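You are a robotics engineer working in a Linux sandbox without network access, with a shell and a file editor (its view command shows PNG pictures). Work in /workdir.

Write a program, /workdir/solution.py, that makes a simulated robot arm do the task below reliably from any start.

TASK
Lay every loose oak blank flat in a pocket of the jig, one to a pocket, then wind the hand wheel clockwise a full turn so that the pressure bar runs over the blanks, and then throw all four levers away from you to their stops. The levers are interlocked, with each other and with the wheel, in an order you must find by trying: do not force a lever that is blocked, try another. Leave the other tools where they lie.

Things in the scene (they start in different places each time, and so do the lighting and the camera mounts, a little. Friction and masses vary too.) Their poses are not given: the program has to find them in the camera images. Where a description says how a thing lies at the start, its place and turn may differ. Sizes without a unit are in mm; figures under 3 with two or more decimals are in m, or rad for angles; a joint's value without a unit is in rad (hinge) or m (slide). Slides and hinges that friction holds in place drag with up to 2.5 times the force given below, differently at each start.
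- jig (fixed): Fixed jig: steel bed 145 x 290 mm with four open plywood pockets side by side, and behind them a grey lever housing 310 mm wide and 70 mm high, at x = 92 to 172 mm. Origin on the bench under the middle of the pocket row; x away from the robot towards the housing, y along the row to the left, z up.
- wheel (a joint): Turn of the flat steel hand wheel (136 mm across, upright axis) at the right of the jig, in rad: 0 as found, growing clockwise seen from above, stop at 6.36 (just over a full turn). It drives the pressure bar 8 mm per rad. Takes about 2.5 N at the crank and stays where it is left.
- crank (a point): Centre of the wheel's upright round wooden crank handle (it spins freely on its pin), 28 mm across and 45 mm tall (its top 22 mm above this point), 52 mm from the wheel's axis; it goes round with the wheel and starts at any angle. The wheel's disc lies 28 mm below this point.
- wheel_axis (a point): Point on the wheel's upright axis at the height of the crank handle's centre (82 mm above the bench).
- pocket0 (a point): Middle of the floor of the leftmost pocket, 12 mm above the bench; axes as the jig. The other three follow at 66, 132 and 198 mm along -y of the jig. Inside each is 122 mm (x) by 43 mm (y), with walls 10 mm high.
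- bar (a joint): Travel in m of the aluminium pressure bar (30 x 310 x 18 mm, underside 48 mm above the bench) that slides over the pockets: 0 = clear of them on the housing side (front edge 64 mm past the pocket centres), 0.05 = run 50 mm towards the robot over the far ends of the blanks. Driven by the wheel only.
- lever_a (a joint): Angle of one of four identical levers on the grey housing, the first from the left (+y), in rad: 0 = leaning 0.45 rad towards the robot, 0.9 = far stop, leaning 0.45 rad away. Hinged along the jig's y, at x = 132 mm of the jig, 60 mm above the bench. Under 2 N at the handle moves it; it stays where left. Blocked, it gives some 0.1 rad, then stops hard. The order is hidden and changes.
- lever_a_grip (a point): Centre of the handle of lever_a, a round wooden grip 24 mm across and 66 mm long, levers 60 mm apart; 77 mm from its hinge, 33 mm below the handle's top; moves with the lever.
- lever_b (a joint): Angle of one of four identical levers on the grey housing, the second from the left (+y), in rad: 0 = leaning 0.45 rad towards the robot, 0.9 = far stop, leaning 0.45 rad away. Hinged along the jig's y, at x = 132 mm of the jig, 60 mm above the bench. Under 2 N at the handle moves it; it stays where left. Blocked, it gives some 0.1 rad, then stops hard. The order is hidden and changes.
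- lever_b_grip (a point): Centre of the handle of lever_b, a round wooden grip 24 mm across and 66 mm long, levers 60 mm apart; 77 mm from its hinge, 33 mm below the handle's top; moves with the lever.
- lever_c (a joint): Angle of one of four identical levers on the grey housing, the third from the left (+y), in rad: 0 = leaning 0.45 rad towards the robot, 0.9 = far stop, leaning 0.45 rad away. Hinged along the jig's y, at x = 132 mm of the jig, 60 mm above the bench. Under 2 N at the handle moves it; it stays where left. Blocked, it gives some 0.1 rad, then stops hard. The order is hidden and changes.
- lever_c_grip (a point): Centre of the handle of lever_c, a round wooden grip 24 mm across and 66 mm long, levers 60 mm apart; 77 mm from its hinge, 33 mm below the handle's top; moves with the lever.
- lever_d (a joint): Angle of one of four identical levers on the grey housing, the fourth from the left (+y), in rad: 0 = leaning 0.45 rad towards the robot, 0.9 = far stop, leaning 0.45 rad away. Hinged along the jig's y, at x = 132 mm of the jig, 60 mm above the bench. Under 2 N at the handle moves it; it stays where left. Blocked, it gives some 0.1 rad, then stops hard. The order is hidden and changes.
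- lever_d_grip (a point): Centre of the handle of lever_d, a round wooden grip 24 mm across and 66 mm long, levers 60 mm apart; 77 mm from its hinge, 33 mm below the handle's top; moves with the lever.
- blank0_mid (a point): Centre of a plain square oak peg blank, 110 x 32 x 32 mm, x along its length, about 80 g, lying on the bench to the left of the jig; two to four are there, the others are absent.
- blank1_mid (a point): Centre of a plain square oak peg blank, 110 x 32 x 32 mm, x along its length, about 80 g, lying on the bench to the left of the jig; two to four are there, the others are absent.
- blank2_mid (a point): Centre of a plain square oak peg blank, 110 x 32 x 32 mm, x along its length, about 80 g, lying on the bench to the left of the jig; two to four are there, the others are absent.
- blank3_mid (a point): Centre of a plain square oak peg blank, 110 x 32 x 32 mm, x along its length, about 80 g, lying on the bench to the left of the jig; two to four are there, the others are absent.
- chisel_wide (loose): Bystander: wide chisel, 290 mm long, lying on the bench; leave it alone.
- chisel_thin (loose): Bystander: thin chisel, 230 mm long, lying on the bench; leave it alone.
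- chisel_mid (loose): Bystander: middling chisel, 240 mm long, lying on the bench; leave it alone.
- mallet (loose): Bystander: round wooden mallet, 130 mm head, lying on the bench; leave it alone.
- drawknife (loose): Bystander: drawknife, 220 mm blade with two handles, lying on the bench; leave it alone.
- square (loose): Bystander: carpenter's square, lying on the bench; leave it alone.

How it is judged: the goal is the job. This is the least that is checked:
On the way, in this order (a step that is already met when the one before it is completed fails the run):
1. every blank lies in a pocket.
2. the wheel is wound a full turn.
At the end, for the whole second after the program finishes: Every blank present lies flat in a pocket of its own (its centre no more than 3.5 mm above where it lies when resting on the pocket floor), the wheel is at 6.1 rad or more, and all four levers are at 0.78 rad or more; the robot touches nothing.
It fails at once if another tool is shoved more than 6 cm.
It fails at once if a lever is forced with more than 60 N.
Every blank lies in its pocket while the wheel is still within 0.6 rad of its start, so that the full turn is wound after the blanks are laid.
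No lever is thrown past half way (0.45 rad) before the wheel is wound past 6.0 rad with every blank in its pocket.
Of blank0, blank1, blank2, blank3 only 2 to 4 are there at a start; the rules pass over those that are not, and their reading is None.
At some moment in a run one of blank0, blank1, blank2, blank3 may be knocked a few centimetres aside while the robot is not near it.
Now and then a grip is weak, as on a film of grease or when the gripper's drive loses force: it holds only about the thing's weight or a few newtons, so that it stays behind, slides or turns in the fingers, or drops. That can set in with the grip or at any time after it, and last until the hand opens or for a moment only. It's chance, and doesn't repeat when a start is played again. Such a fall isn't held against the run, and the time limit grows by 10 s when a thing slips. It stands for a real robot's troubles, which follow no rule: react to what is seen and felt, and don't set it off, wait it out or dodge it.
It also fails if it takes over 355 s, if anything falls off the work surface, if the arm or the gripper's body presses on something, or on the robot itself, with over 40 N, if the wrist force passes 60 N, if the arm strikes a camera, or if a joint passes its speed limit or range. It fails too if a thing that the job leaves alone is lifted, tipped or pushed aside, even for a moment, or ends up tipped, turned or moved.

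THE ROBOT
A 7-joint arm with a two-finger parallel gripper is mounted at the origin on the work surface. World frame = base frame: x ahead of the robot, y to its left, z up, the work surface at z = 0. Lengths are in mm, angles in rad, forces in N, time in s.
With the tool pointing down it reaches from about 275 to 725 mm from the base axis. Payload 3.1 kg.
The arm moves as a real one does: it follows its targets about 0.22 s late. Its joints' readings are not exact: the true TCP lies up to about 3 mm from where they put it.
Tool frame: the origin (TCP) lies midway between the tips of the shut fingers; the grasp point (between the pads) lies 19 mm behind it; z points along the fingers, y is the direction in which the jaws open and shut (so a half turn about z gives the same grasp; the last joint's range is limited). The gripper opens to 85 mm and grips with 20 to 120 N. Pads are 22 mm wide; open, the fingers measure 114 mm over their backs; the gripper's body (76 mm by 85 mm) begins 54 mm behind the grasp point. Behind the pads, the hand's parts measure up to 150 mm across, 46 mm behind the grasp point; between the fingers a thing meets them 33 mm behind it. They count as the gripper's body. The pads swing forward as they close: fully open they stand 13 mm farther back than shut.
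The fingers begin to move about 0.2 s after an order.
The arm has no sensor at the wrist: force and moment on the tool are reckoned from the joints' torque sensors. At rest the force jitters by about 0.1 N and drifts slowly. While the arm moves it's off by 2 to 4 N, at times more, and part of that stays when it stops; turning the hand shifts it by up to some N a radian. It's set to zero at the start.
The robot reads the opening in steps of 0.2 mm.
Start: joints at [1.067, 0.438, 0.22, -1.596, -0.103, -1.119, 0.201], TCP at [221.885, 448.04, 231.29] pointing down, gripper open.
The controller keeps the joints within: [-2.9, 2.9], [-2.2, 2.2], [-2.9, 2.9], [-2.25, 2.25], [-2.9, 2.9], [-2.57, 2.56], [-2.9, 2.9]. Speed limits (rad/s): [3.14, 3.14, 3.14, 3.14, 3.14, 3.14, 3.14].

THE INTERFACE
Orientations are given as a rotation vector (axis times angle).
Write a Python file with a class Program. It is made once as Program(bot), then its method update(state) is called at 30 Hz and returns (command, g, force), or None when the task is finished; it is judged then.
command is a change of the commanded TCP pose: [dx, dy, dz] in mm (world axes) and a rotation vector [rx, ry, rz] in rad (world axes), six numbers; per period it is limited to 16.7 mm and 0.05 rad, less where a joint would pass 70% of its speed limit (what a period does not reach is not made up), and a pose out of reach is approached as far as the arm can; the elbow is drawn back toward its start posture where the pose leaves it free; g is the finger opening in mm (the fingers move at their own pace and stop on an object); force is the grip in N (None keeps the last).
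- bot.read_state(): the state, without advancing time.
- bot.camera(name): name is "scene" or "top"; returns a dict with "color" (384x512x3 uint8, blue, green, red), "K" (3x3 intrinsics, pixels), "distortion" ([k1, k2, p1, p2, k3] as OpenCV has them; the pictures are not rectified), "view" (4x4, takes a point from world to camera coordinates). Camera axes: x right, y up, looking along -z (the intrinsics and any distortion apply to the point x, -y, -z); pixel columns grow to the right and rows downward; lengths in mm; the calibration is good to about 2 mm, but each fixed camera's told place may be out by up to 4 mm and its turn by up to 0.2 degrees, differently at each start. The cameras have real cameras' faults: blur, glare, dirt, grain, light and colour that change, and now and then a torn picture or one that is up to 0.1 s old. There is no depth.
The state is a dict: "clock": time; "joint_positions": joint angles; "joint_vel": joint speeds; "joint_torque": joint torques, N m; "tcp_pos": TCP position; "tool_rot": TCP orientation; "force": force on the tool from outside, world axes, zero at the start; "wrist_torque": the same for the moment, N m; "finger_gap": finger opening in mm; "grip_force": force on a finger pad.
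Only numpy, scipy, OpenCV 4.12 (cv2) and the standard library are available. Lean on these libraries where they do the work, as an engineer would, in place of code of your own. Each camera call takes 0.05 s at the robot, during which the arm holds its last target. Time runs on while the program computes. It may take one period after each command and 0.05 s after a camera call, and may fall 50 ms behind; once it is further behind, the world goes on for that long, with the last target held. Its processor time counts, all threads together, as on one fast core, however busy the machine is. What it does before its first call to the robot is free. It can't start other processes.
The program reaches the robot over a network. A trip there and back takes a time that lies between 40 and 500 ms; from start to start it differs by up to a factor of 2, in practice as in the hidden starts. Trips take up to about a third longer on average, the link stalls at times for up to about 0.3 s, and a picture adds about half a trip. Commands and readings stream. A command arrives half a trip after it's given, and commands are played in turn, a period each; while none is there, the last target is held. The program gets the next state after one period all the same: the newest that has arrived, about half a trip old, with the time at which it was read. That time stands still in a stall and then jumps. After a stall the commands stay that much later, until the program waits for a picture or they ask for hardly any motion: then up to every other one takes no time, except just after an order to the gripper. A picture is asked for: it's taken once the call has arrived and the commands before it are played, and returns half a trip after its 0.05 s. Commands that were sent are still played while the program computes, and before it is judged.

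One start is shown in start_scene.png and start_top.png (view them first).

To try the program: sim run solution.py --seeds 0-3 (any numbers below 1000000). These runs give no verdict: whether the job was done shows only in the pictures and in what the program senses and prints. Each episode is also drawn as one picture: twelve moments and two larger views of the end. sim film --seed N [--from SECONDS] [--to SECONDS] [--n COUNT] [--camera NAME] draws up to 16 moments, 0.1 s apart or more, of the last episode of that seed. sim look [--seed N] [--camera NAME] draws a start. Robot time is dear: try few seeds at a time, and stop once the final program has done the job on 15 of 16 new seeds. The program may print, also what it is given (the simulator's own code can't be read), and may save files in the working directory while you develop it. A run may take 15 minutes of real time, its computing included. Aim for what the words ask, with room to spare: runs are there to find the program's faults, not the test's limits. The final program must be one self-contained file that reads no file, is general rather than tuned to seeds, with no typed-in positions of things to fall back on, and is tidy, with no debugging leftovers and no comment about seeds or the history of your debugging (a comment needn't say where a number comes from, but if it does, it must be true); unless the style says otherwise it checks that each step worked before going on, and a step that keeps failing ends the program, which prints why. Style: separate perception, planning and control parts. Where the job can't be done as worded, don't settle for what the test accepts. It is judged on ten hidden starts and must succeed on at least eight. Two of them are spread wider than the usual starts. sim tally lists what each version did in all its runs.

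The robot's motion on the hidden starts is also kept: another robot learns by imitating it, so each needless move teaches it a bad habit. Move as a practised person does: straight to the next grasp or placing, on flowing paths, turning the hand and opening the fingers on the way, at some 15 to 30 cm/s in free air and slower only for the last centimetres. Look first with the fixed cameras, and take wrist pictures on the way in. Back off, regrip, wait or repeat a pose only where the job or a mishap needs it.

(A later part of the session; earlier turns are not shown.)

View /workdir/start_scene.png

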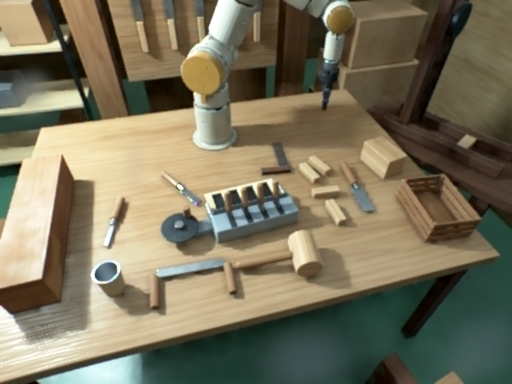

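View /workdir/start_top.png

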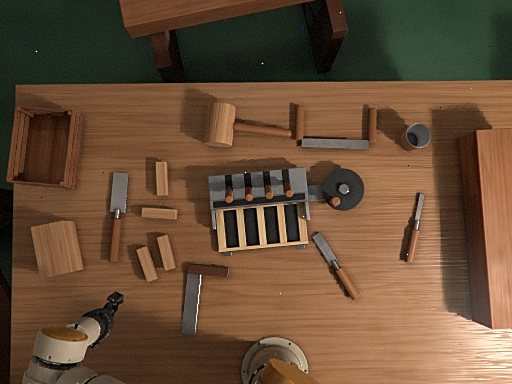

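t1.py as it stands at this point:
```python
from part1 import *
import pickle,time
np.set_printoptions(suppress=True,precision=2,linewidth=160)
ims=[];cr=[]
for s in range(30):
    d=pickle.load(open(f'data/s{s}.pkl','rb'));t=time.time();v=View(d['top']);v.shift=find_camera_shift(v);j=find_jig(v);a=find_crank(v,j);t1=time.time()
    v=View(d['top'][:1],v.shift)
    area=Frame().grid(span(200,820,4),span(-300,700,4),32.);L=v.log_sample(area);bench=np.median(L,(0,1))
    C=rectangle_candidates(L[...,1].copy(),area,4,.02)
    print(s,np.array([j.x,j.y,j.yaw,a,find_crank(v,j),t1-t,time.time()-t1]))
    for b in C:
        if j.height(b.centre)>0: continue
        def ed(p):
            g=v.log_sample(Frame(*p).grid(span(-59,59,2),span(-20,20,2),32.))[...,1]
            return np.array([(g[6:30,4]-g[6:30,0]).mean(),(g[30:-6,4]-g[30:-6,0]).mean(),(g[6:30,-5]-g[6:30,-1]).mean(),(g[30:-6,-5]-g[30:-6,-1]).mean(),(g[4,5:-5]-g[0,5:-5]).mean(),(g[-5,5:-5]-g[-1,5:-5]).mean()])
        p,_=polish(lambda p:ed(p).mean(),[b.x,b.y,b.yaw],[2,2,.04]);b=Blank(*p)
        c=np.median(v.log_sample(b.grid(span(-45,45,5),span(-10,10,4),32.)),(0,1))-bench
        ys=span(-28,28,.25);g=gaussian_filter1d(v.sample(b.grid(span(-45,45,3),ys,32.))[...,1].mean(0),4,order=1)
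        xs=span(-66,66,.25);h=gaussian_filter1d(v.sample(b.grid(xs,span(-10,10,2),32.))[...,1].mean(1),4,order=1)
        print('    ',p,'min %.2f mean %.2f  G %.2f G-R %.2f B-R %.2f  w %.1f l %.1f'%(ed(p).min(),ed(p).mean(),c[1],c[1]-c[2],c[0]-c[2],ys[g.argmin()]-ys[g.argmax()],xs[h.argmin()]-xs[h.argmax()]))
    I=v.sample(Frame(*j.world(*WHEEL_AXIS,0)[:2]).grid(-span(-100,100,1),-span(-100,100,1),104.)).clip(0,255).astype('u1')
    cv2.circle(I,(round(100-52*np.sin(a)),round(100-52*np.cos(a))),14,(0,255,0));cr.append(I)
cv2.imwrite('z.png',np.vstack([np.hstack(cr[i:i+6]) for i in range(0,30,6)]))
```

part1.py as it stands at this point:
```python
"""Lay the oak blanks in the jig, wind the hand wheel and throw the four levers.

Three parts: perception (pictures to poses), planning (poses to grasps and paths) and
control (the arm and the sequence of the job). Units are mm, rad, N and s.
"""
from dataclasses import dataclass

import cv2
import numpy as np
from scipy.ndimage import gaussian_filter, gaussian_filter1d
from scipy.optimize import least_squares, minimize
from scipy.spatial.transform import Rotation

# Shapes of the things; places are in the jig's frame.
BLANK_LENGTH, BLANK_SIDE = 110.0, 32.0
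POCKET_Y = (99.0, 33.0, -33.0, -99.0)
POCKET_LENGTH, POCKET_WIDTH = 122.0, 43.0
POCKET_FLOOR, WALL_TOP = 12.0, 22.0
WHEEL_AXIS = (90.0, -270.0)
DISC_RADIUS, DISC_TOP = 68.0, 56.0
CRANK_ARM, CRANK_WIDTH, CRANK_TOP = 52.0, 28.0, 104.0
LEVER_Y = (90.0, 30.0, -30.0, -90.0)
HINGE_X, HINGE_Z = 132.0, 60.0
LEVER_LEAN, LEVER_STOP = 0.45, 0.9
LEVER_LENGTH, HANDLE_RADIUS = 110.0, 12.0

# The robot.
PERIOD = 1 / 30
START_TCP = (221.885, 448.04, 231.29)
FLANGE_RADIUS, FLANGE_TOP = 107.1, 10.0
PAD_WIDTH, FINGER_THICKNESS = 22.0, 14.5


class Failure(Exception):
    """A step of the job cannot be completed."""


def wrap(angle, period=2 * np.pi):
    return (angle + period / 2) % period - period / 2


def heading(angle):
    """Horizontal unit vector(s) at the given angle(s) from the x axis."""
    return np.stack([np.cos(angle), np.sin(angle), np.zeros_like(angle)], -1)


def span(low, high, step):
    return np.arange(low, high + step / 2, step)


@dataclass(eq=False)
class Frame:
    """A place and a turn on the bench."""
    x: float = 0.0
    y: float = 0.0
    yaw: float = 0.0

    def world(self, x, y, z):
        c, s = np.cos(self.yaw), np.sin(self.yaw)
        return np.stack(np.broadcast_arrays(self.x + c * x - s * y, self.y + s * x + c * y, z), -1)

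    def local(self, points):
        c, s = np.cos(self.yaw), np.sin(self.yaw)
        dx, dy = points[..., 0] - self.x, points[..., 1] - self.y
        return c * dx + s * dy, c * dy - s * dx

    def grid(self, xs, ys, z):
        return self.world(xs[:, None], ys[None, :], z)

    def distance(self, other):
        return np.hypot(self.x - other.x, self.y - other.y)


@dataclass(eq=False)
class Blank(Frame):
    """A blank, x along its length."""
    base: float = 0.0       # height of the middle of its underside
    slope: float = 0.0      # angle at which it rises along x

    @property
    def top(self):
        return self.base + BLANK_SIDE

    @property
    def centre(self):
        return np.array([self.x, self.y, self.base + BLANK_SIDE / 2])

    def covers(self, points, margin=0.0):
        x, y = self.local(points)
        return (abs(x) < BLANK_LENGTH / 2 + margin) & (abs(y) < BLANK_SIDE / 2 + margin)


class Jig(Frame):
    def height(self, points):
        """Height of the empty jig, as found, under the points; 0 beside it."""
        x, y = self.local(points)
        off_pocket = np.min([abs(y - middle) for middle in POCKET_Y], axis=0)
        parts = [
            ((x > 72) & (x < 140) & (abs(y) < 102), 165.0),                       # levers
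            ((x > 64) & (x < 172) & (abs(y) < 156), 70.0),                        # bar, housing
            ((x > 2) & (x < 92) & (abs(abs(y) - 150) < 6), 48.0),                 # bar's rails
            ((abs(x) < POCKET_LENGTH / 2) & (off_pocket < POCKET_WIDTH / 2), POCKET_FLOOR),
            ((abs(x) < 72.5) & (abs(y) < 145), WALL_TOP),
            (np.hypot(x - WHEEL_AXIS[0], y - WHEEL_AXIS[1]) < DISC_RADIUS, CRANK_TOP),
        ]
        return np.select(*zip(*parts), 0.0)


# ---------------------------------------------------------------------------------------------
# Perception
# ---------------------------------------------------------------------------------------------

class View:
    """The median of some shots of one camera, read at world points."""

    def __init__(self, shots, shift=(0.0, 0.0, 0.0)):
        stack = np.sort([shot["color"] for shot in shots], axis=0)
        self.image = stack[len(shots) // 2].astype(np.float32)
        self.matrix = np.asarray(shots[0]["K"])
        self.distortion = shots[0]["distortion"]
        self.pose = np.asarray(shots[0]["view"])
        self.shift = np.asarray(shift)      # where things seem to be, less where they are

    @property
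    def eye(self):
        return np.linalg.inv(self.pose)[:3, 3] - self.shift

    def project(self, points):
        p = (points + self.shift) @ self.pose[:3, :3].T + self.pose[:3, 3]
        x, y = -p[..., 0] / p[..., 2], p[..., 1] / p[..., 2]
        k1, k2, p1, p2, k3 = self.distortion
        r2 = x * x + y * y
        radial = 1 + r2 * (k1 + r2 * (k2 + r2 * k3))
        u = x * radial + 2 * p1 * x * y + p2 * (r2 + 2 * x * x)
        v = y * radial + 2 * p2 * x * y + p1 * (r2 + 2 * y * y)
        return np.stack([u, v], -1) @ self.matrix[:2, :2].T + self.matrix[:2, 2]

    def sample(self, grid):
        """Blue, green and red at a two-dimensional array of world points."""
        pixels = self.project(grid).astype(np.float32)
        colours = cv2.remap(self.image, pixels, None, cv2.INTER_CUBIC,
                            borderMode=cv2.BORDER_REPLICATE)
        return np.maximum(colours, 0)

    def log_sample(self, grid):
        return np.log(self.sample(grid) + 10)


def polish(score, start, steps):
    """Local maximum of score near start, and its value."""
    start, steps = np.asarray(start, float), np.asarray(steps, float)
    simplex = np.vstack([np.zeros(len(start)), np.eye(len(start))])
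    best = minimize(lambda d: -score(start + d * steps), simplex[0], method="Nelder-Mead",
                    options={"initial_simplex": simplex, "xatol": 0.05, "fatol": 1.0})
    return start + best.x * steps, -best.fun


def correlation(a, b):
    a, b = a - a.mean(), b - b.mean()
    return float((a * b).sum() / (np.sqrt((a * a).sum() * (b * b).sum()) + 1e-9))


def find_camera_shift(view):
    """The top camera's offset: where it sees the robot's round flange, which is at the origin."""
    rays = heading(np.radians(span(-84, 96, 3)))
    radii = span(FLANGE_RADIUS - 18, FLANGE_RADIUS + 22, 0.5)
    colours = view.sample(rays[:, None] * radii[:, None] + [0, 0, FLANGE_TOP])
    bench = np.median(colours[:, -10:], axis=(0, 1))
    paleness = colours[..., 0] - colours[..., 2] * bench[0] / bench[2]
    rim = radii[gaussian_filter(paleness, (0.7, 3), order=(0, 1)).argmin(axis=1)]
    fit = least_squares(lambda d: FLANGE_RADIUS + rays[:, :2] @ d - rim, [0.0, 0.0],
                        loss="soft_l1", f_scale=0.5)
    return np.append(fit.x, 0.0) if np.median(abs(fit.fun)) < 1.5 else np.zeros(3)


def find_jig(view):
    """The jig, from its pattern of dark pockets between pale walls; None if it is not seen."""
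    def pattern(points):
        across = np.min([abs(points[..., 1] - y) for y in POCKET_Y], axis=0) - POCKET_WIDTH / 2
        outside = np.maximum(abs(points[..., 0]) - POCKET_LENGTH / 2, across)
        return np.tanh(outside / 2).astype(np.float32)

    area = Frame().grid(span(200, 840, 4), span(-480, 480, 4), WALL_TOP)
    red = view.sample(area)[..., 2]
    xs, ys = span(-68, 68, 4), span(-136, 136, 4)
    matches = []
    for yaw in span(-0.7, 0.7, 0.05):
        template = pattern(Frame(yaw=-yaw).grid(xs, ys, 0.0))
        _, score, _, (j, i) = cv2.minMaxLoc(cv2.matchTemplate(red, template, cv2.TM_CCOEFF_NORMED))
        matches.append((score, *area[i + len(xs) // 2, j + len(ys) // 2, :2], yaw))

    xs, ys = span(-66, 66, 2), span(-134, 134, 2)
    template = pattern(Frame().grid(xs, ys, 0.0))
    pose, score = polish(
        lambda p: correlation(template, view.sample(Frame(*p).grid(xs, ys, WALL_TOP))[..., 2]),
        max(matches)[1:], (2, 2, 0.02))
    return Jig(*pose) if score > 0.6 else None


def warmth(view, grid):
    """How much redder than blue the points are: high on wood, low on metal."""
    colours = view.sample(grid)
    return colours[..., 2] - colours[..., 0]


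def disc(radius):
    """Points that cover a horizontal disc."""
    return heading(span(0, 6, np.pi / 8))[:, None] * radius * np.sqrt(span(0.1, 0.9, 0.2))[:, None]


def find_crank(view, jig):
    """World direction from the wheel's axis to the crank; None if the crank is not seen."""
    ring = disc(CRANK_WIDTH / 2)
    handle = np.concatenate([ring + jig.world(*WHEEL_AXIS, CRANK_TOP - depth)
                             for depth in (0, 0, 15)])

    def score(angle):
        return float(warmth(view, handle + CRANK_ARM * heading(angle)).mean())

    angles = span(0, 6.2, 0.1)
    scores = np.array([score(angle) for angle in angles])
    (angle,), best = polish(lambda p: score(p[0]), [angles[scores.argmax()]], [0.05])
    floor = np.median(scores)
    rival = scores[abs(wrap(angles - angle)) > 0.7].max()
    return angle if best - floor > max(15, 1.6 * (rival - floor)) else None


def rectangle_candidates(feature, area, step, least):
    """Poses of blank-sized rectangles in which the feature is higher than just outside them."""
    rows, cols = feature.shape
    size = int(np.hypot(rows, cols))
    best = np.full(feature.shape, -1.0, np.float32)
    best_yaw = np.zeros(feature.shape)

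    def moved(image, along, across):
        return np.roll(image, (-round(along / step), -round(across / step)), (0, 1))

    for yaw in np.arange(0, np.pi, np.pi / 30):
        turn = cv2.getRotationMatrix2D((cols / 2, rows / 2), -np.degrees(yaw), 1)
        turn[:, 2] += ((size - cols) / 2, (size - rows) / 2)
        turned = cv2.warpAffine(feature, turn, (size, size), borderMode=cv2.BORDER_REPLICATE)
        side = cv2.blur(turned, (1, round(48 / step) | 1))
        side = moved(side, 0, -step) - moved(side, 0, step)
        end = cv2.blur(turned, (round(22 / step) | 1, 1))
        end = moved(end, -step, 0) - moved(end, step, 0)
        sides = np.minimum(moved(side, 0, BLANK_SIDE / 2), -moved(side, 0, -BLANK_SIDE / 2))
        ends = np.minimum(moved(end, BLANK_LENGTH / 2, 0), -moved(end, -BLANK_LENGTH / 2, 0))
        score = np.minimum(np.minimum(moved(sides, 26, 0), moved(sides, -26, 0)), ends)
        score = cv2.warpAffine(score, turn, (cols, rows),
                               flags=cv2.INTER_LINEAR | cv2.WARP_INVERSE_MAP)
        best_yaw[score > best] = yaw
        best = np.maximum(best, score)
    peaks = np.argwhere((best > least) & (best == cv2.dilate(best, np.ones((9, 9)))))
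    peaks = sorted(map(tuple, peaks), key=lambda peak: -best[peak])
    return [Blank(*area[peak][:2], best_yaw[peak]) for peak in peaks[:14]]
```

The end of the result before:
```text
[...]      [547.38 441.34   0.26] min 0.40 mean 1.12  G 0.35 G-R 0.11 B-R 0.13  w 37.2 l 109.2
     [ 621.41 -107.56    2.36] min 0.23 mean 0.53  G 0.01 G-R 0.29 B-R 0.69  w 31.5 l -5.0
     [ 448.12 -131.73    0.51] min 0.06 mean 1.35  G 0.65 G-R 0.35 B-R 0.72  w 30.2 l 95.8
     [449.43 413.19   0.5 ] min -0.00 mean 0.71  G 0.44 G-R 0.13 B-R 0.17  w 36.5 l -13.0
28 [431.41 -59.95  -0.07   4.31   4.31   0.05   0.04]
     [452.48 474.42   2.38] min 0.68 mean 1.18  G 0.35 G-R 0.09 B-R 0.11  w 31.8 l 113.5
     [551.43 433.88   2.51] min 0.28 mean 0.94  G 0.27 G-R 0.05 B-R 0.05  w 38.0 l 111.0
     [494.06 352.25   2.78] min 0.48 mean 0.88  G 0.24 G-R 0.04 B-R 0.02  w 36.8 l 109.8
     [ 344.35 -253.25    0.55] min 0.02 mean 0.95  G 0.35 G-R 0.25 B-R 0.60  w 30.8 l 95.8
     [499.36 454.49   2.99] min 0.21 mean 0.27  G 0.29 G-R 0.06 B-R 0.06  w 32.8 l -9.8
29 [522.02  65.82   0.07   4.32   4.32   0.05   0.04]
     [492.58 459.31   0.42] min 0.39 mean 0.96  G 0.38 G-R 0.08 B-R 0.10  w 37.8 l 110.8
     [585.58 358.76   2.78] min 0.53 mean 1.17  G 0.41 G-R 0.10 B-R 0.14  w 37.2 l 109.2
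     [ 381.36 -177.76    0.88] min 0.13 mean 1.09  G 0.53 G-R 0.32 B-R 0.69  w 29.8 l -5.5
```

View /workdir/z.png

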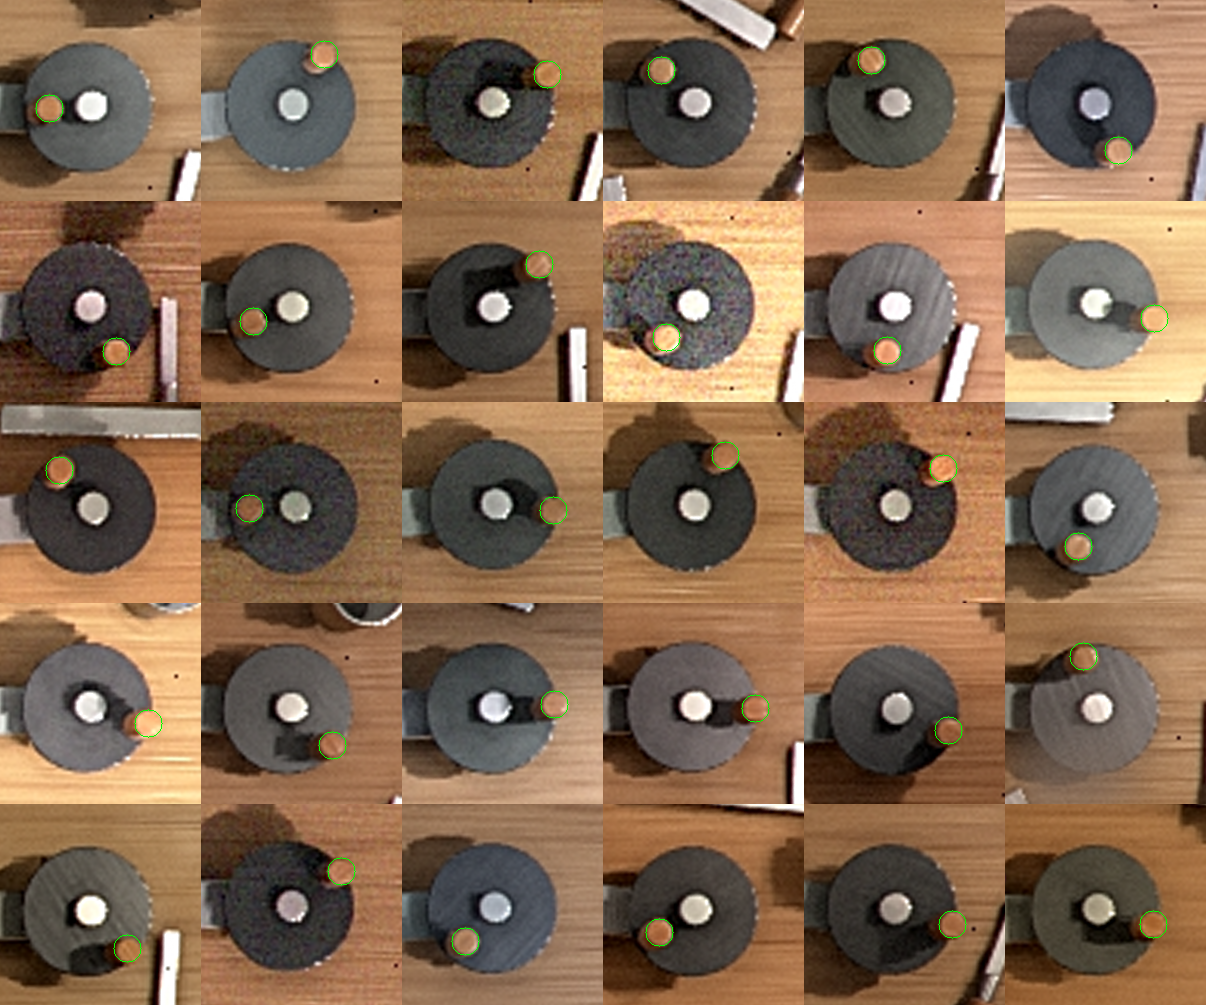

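```bash
cd /workdir; cat > part2.py <<'E'


# Six stretches of a blank's outline (each long side in two halves, and the ends): the points on
# them and their outward directions.
OUTLINE = np.array(
    [[(half * x, side * BLANK_SIDE / 2) for x in np.linspace(3, 49, 10)]
     for half in (1, -1) for side in (1, -1)]
    + [[(end * BLANK_LENGTH / 2, y) for y in np.linspace(-11, 11, 10)] for end in (1, -1)])
OUTWARD = np.array([(0, 1), (0, -1), (0, 1), (0, -1), (1, 0), (-1, 0)], float)[:, None]


def outline_colours(view, blank, reach=3.0):
    """Log colours just inside and just outside the blank's silhouette."""
    along, across = OUTLINE[..., 0], OUTLINE[..., 1]
    points = blank.world(along * np.cos(blank.slope), across,
                         blank.top + along * np.sin(blank.slope))
    outward = Frame(yaw=blank.yaw).world(OUTWARD[..., 0], OUTWARD[..., 1], 0.0)
    to_eye = view.eye - blank.centre
    flank = np.maximum(outward @ to_eye / to_eye[2], 0)[..., None] * BLANK_SIDE
    return (view.log_sample(points + outward * (0.6 * flank - reach)),
            view.log_sample(points + outward * (0.9 * flank + reach)))


def face_colours(view, blank):
    return view.log_sample(blank.grid(span(-48, 48, 4), span(-9, 9, 3), blank.top))


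def is_new(blank, others):
    spine = blank.world(span(-45, 45, 15), 0.0, 0.0)
    return not any(other.covers(spine).sum() > 1 for other in others)


def find_bench_blanks(view, jig):
    """Blanks that lie on the bench: paler than it all round, and of nearly its hue."""
    def contrasts(pose):
        inside, outside = outline_colours(view, Blank(*pose))
        return (inside - outside)[..., 1].mean(axis=1)

    area = Frame().grid(span(160, 840, 4), span(jig.y - 200, 720, 4), BLANK_SIDE)
    colours = view.log_sample(area)
    bench = np.median(colours, axis=(0, 1))
    blanks = []
    for guess in rectangle_candidates(colours[..., 1].copy(), area, 4, 0.02):
        if jig.height(guess.centre) > 0:
            continue
        pose, contrast = polish(lambda p: np.tanh(contrasts(p)).mean(),
                                (guess.x, guess.y, guess.yaw), (2, 2, 0.04))
        blank = Blank(*pose)
        blue, green, red = np.median(face_colours(view, blank), axis=(0, 1)) - bench
        oak = blue - red < 0.45 and -0.03 < green - red
        if oak and contrast > 0.38 and contrasts(pose).min() > 0.1 and is_new(blank, blanks):
            blanks.append(blank)
    return blanks


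class Clutter:
    """Map of what lies on the bench besides the blanks, by its colour."""
    STEP = 2.0

    def __init__(self, view, jig, blanks):
        self.points = Frame().grid(span(120, 880, self.STEP), span(-360, 760, self.STEP), 15.0)
        colours = cv2.GaussianBlur(view.sample(self.points), None, 1.2)
        coarse = cv2.resize(colours, None, fx=0.25, fy=0.25, interpolation=cv2.INTER_AREA)
        coarse = cv2.medianBlur(np.clip(coarse, 1, 255).astype(np.uint8), 41)
        bench = cv2.resize(coarse, colours.shape[1::-1]).astype(np.float32)
        # A shadow only scales the bench's colour; a thing is paler or has another hue.
        gain = (colours * bench).sum(-1) / (bench * bench).sum(-1)
        tint = np.linalg.norm(colours - gain[..., None] * bench, axis=-1)
        tint /= np.linalg.norm(bench, axis=-1)
        things = (tint > max(0.035, 3 * np.median(tint))) | (gain > 1.18)
        for blank in blanks:
            things &= ~blank.covers(self.points, 6.0)
        self.jig_height = jig.height(self.points)
        things &= cv2.dilate(self.jig_height, np.ones((9, 9))) == 0
        things = cv2.morphologyEx(things.astype(np.uint8), cv2.MORPH_OPEN, self._round(10))
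        self.things = cv2.morphologyEx(things, cv2.MORPH_CLOSE, self._round(18))
        self.bulky = cv2.morphologyEx(self.things, cv2.MORPH_OPEN, self._round(58))

    def _round(self, size):
        return cv2.getStructuringElement(cv2.MORPH_ELLIPSE, (round(size / self.STEP),) * 2)
E
cat > t2.py <<'E'
exec(open('part1.py').read()+open('part2.py').read())
import pickle,time
ims=[]
for s in range(30):
    d=pickle.load(open(f'data/s{s}.pkl','rb'));t=time.time();v=View(d['top']);v.shift=find_camera_shift(v);j=find_jig(v)
    B=find_bench_blanks(v,j);c=Clutter(v,j,B)
    o=[np.subtract(*outline_colours(v,b))[...,1].mean(1) for b in B]
    print(s,len(B),[len(find_bench_blanks(View([x],v.shift),j)) for x in d['top']],np.round([min(np.tanh(x).mean() for x in o),np.min(o)],2))
    I=v.sample(c.points).clip(0,255).astype('u1')
    for m,col in((c.things,(255,0,0)),(c.bulky,(0,0,255))): cv2.drawContours(I,cv2.findContours(m,cv2.RETR_LIST,1)[0],-1,col)
    for b in B: cv2.drawContours(I,cv2.findContours(b.covers(c.points).astype('u1'),cv2.RETR_LIST,1)[0],-1,(0,255,0))
    ims.append(I[::-1,::-1][40:330,50:350])
cv2.imwrite('z.png',np.vstack([np.hstack(ims[i:i+6]) for i in range(0,30,6)]))
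E
python3 t2.py
```

View /workdir/z.png

```text
0 3 [3, 3, 3] [0.57 0.36]
1 3 [3, 3, 3] [0.69 0.6 ]
2 4 [4, 4, 4] [0.8  0.68]
3 2 [2, 2, 2] [0.82 0.79]
4 4 [4, 4, 4] [0.6  0.37]
5 4 [4, 4, 4] [0.75 0.62]
6 3 [3, 3, 3] [0.79 0.36]
7 2 [2, 2, 2] [0.76 0.6 ]
8 3 [3, 3, 3] [0.87 0.92]
9 4 [4, 4, 4] [0.66 0.45]
10 2 [2, 2, 2] [0.83 0.88]
11 4 [4, 4, 4] [0.58 0.53]
12 3 [3, 3, 3] [0.59 0.39]
13 3 [3, 3, 3] [0.75 0.68]
14 2 [2, 2, 2] [0.81 0.75]
15 2 [2, 2, 2] [0.67 0.48]
16 3 [3, 3, 3] [0.72 0.67]
17 2 [2, 2, 2] [0.75 0.64]
18 3 [3, 3, 3] [0.72 0.57]
19 4 [4, 4, 4] [0.56 0.25]
20 2 [2, 2, 2] [0.87 0.84]
21 2 [2, 2, 2] [0.75 0.61]
22 2 [2, 2, 2] [0.81 0.68]
23 3 [3, 3, 3] [0.62 0.44]
24 3 [3, 3, 3] [0.74 0.62]
25 2 [2, 2, 2] [0.83 0.96]
26 2 [2, 2, 2] [0.76 0.7 ]
27 4 [4, 4, 4] [0.78 0.63]
28 3 [3, 3, 3] [0.74 0.53]
29 2 [2, 2, 2] [0.77 0.76]
```

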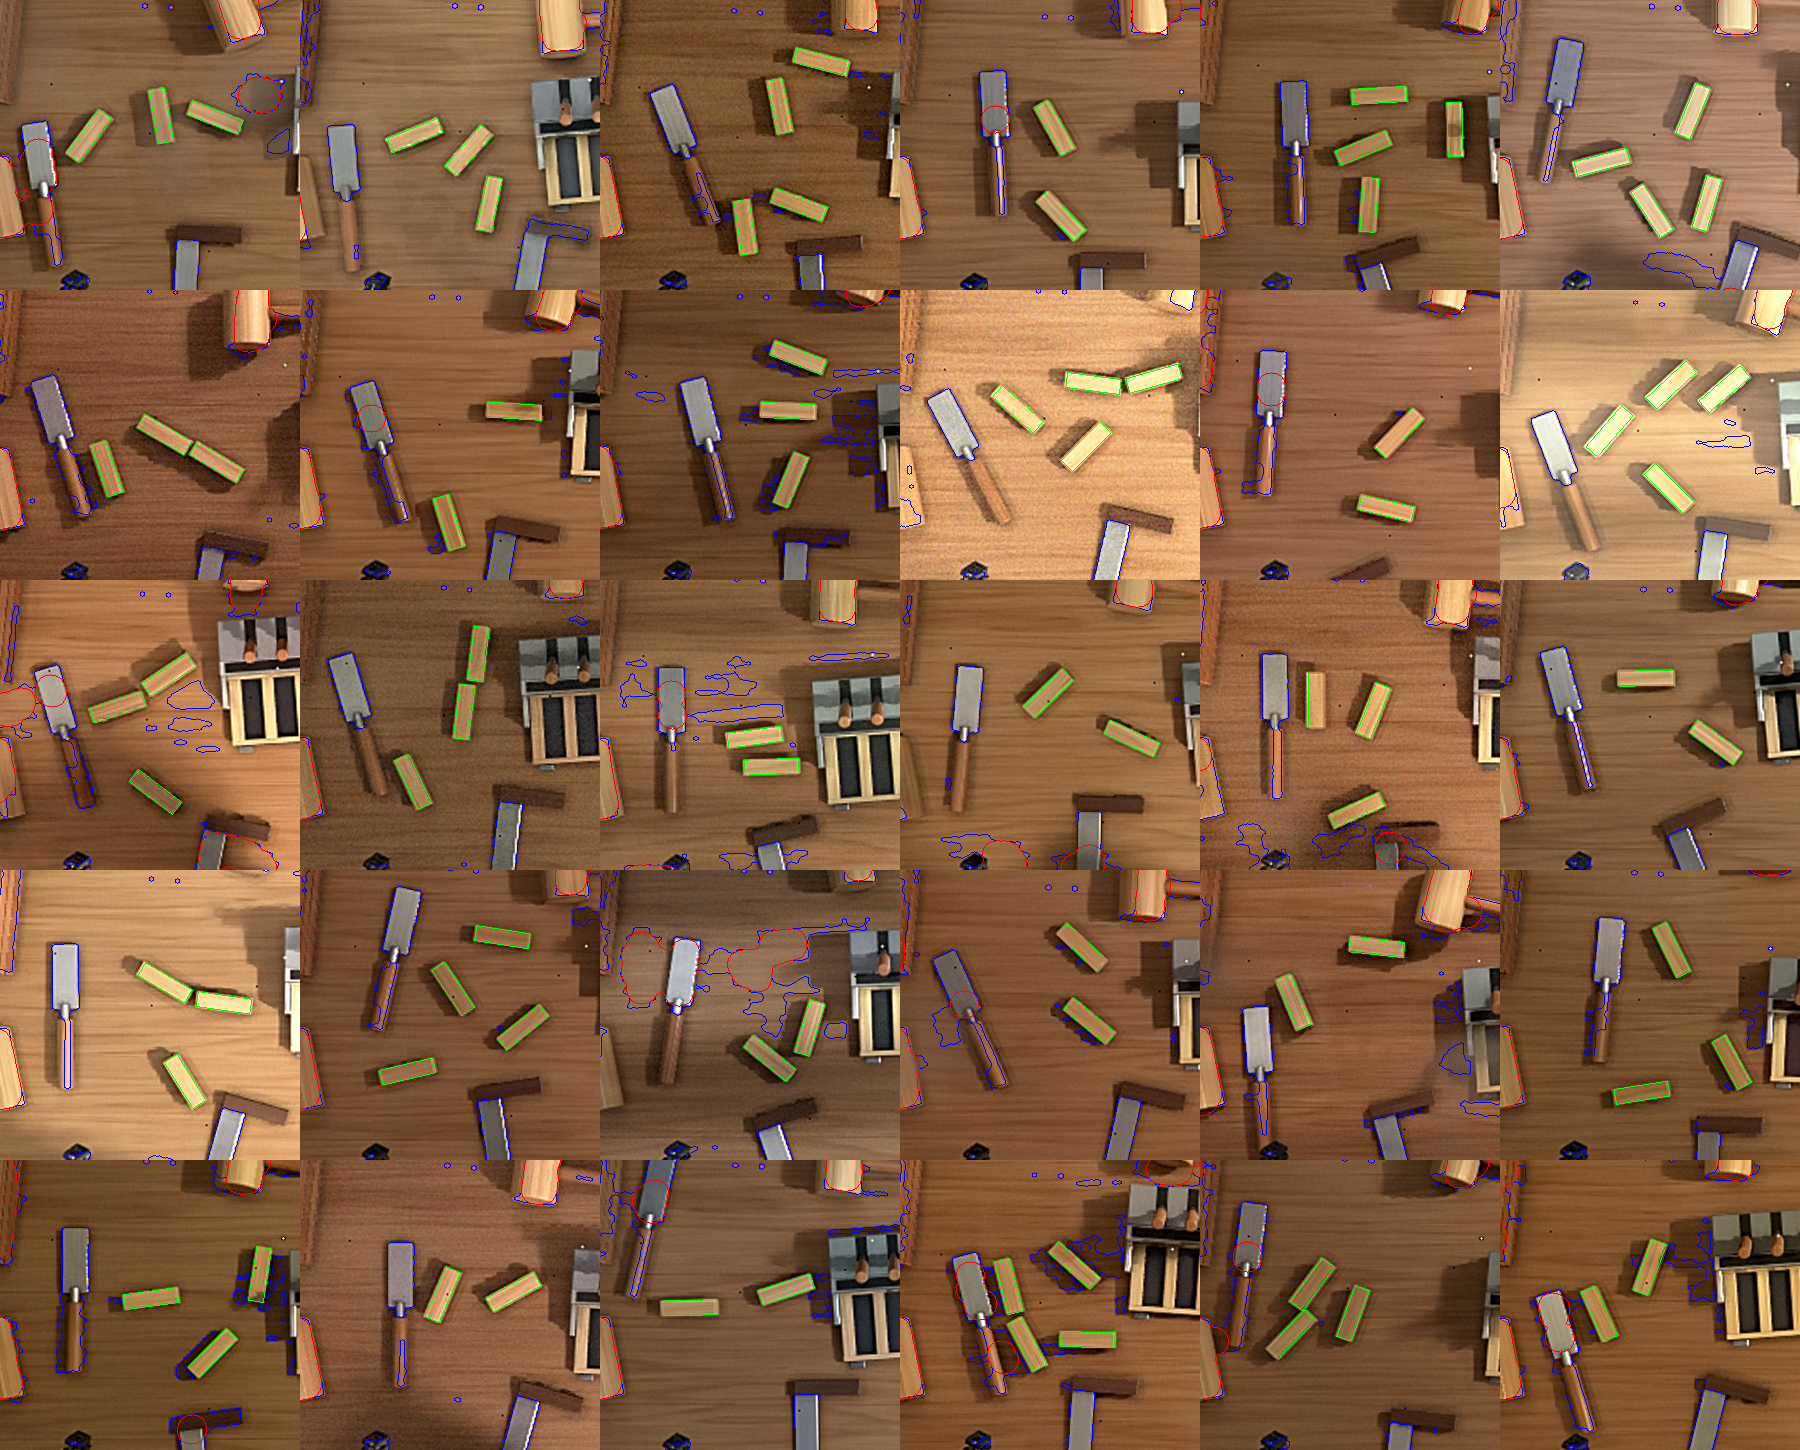

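```bash
cd /workdir; python3 - <<'E'
s=open('part1.py').read()
s=s.replace('''def rectangle_candidates(feature, area, step, least):
    """Poses of blank-sized rectangles in which the feature is higher than just outside them."""
''','''def find_rectangles(feature, area, length, width, least):
    """Rectangles in which the feature is higher than just outside them, the clearest first."""
    feature = np.ascontiguousarray(feature, np.float32)
    step = np.linalg.norm(area[1, 0] - area[0, 0])
''')
i=s.index('def find_rectangles');s=s[:i]+s[i:].replace('BLANK_SIDE','width').replace('BLANK_LENGTH','length').replace('Blank(*area[peak][:2], best_yaw[peak])','(*area[peak][:2], best_yaw[peak])')
open('part1.py','w').write(s)
E
cat > t3.py <<'E'
exec(open('part1.py').read()+open('part2.py').read())
import pickle,time
A={};ims=[]
def rc(v,p,L,W,z,f):
    a=np.linspace(-.42,.42,14)[:,None];r=np.array([-3,3.])[None];F=Frame(*p)
    g=np.concatenate([F.world(a*L,s*(W/2+r),z) for s in(1,-1)]+[F.world(s*(L/2+r),a*W,z) for s in(1,-1)])
    x=f(v.log_sample(g));return np.tanh(x[:,0]-x[:,1]).mean()
for s in range(30):
    d=pickle.load(open(f'data/s{s}.pkl','rb'));v=View(d['top']);v.shift=find_camera_shift(v);j=find_jig(v);sc=View(d['scene'])
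    out=[]
    for n,L,W,z,f,y0 in(('ch',106,50,10.,lambda c:c[...,1]-c[...,2],0),('st',128,36,18.,lambda c:-c[...,1],1.57),('ma',128,72,65.,lambda c:c[...,1],0)):
        area=Frame().grid(span(100,960,4),span(-100,720,4),z)
        C=[p for p in find_rectangles(f(v.log_sample(area)),area,L,W,0.0) if j.height(np.array(p))==0][:4]
        C=sorted([polish(lambda p:rc(v,p,L,W,z,f),p,(2,2,.03)) for p in C],key=lambda x:-x[1])
        p=C[0][0];p[2]=wrap(p[2]-y0,np.pi)+y0;out.append('%s %4.0f %4.0f %5.2f %s'%(n,*p,np.round([c[1] for c in C[:2]],2)))
        g=Frame(*p).grid(-span(-100,260,.75),-span(-100,100,.75),z)
        A.setdefault(n,[]).append(np.hstack([v.sample(g),sc.sample(g)]))
    print(s,*out)
cv2.imwrite('z.png',np.hstack([np.median(a,0) for a in A.values()]).clip(0,255).astype('u1'))
E
python3 t3.py
```

View /workdir/z.png

```text
0 ch  268  288 -0.04 [0.24 0.13] st  332  244  1.49 [0.34 0.21] ma  777  186  0.38 [0.43 0.13]
1 ch  196  213 -0.17 [0.17 0.16] st  178  528  3.06 [0.27 0.18] ma  756  132  0.09 [0.39 0.18]
2 ch  963  -71  0.86 [0.11 0.1 ] st  432  493  0.34 [0.33 0.32] ma  796  140 -0.00 [0.48 0.18]
3 ch  201  533 -0.88 [0.13 0.08] st  538  388  0.52 [0.38 0.33] ma  791  163  0.04 [0.47 0.08]
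4 ch  147  615 -1.50 [0.1  0.09] st  547  187  0.02 [0.44 0.33] ma  800  112 -0.20 [0.48 0.22]
5 ch  180  211 -0.32 [0.17 0.08] st  182  581  1.98 [0.28 0.19] ma  799  188 -0.00 [0.38 0.17]
6 ch  964  -89  1.00 [0.09 0.09] st  779  -76  0.10 [0.39 0.36] ma  751  156 -0.01 [0.55 0.2 ]
7 ch  539  516  0.32 [0.29 0.2 ] st  184  522  3.04 [0.32 0.19] ma  793  139 -0.25 [0.55 0.11]
8 ch  244  272 -0.05 [0.33 0.11] st  414  319  2.78 [0.38 0.25] ma  838  115 -0.31 [0.52 0.14]
9 ch  285  236 -0.22 [0.25 0.21] st  507  318  2.39 [0.31 0.23] ma  825   99 -0.23 [0.28 0.18]
10 ch  158  361  0.42 [0.23 0.12] st  147  544  2.32 [0.26 0.25] ma  823  157 -0.17 [0.53 0.22]
11 ch  177  250 -0.15 [0.14 0.12] st  621  248  2.25 [0.27 0.25] ma  776  116 -0.33 [0.39 0.21]
12 ch  140  593  0.93 [0.13 0.1 ] st  175  587  1.93 [0.39 0.32] ma  850  159 -0.03 [0.33 0.12]
13 ch  303  246 -0.11 [0.26 0.09] st  552  234  0.06 [0.32 0.19] ma  830  132 -0.01 [0.33 0.13]
14 ch  136  293  0.25 [0.2  0.14] st  194  554  1.95 [0.16 0.12] ma  773  181 -0.04 [0.47 0.19]
15 ch  194  296  0.27 [0.09 0.07] st  174  587  1.92 [0.3  0.28] ma  803  181 -0.16 [0.4  0.17]
16 ch  220  287  0.03 [0.29 0.21] st  691   19  2.39 [0.21 0.2 ] ma  771  149 -0.12 [0.44 0.43]
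17 ch  168  254  0.39 [0.2 0.1] st  812  -52  0.13 [0.29 0.28] ma  828  174 -0.13 [0.56 0.34]
18 ch  268  209 -0.27 [0.23 0.18] st  171  584  2.01 [0.3  0.25] ma  863  147 -0.17 [0.46 0.26]
19 ch  671  462 -0.03 [0.09 0.08] st  179  523  3.08 [0.32 0.3 ] ma  804  125  0.09 [0.35 0.16]
20 ch  234  308  0.33 [0.29 0.23] st  491  276  2.87 [0.48 0.32] ma  830  154  0.14 [0.41 0.18]
21 ch  292  211 -0.22 [0.25 0.11] st  182  555  1.91 [0.24 0.22] ma  765  163 -0.05 [0.44 0.14]
22 ch  474  548  0.06 [0.4  0.29] st  213  546  2.20 [0.3  0.25] ma  744  160 -0.23 [0.52 0.18]
23 ch  225  245 -0.04 [0.22 0.18] st  168  536  2.86 [0.48 0.38] ma  864  107 -0.09 [0.56 0.35]
24 ch  186  270  0.14 [0.16 0.11] st  559  170  3.00 [0.27 0.26] ma  804  164 -0.16 [0.52 0.28]
25 ch  189  243 -0.28 [0.21 0.16] st  205  537  2.62 [0.24 0.17] ma  778  173 -0.15 [0.45 0.39]
26 ch  192  247  0.01 [0.23 0.08] st  489  203  0.62 [0.27 0.19] ma  795  168 -0.08 [0.49 0.21]
27 ch  156  601  1.42 [0.13 0.1 ] st  576  348  0.84 [0.41 0.24] ma  857   99 -0.21 [0.54 0.21]
28 ch  204  523 -0.52 [0.11 0.11] st  136  551  2.51 [0.33 0.22] ma  815  129 -0.27 [0.53 0.14]
29 ch  203  264 -0.24 [0.22 0.12] st  174  526  3.12 [0.27 0.27] ma  830  207 -0.02 [0.41 0.2 ]
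```

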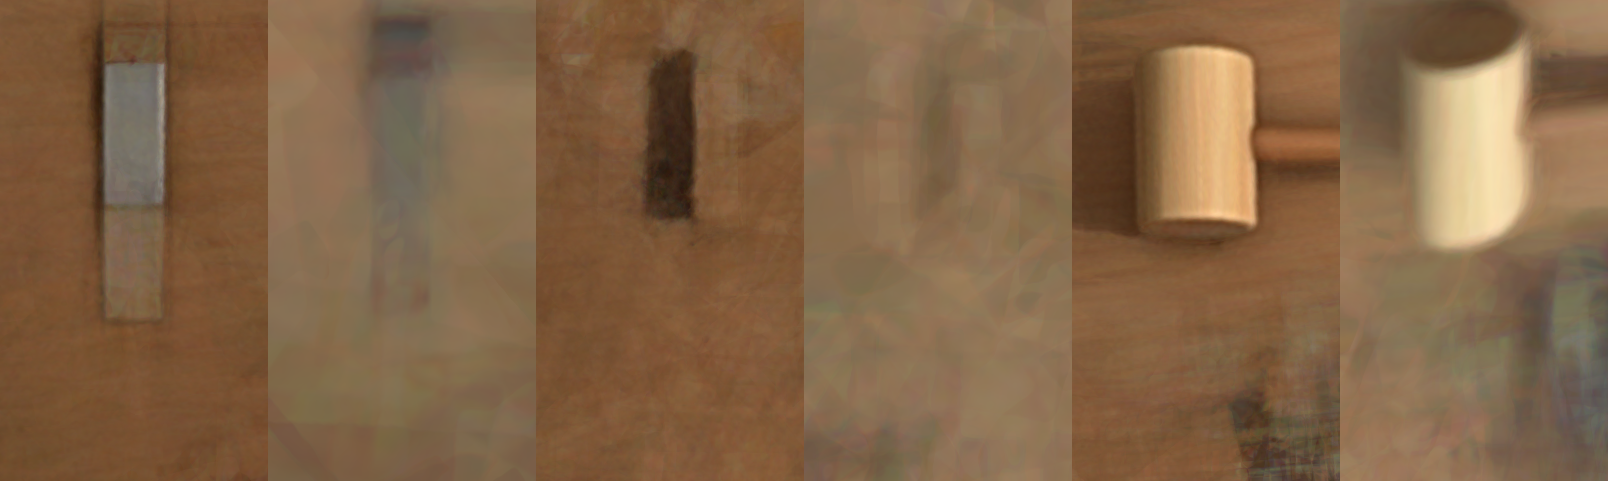

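```bash
cd /workdir; cat > t3.py <<'E'
exec(open('part1.py').read()+open('part2.py').read())
import pickle,time
A={}
for s in range(30):
    d=pickle.load(open(f'data/s{s}.pkl','rb'));v=View(d['top']);v.shift=find_camera_shift(v);sc=View(d['scene'])
    area=Frame().grid(span(60,900,2),span(100,720,2),10.);c=cv2.GaussianBlur(v.sample(area),None,1);b=np.median(c,(0,1));f=c[...,0]/b[0]-c[...,2]/b[2]
    m=(f>.5*np.percentile(f,98.5)).astype('u1')
    for k in cv2.findContours(m,0,1)[0]:
        (cx,cy),(w,h),a=cv2.minAreaRect(k[...,::-1].copy())
        if w<h:w,h,a=h,w,a+90
        if 38<2*h<60 and 120<2*w<210:
            n='ch' if 2*w<165 else 'sq';g=Frame(60+2*cx,100+2*cy,wrap(np.radians(a),np.pi)).grid(-span(-160,260,.5),-span(-80,130,.5),10.)
            A.setdefault(n,[]).append(np.hstack([v.sample(g),sc.sample(g)]))
print([len(a) for a in A.values()])
cv2.imwrite('z.png',np.hstack([np.mean(A[a],0) for a in('ch','sq')]).clip(0,255).astype('u1'))
E
python3 t3.py
```

View /workdir/z.png

```text
[34, 30]
```

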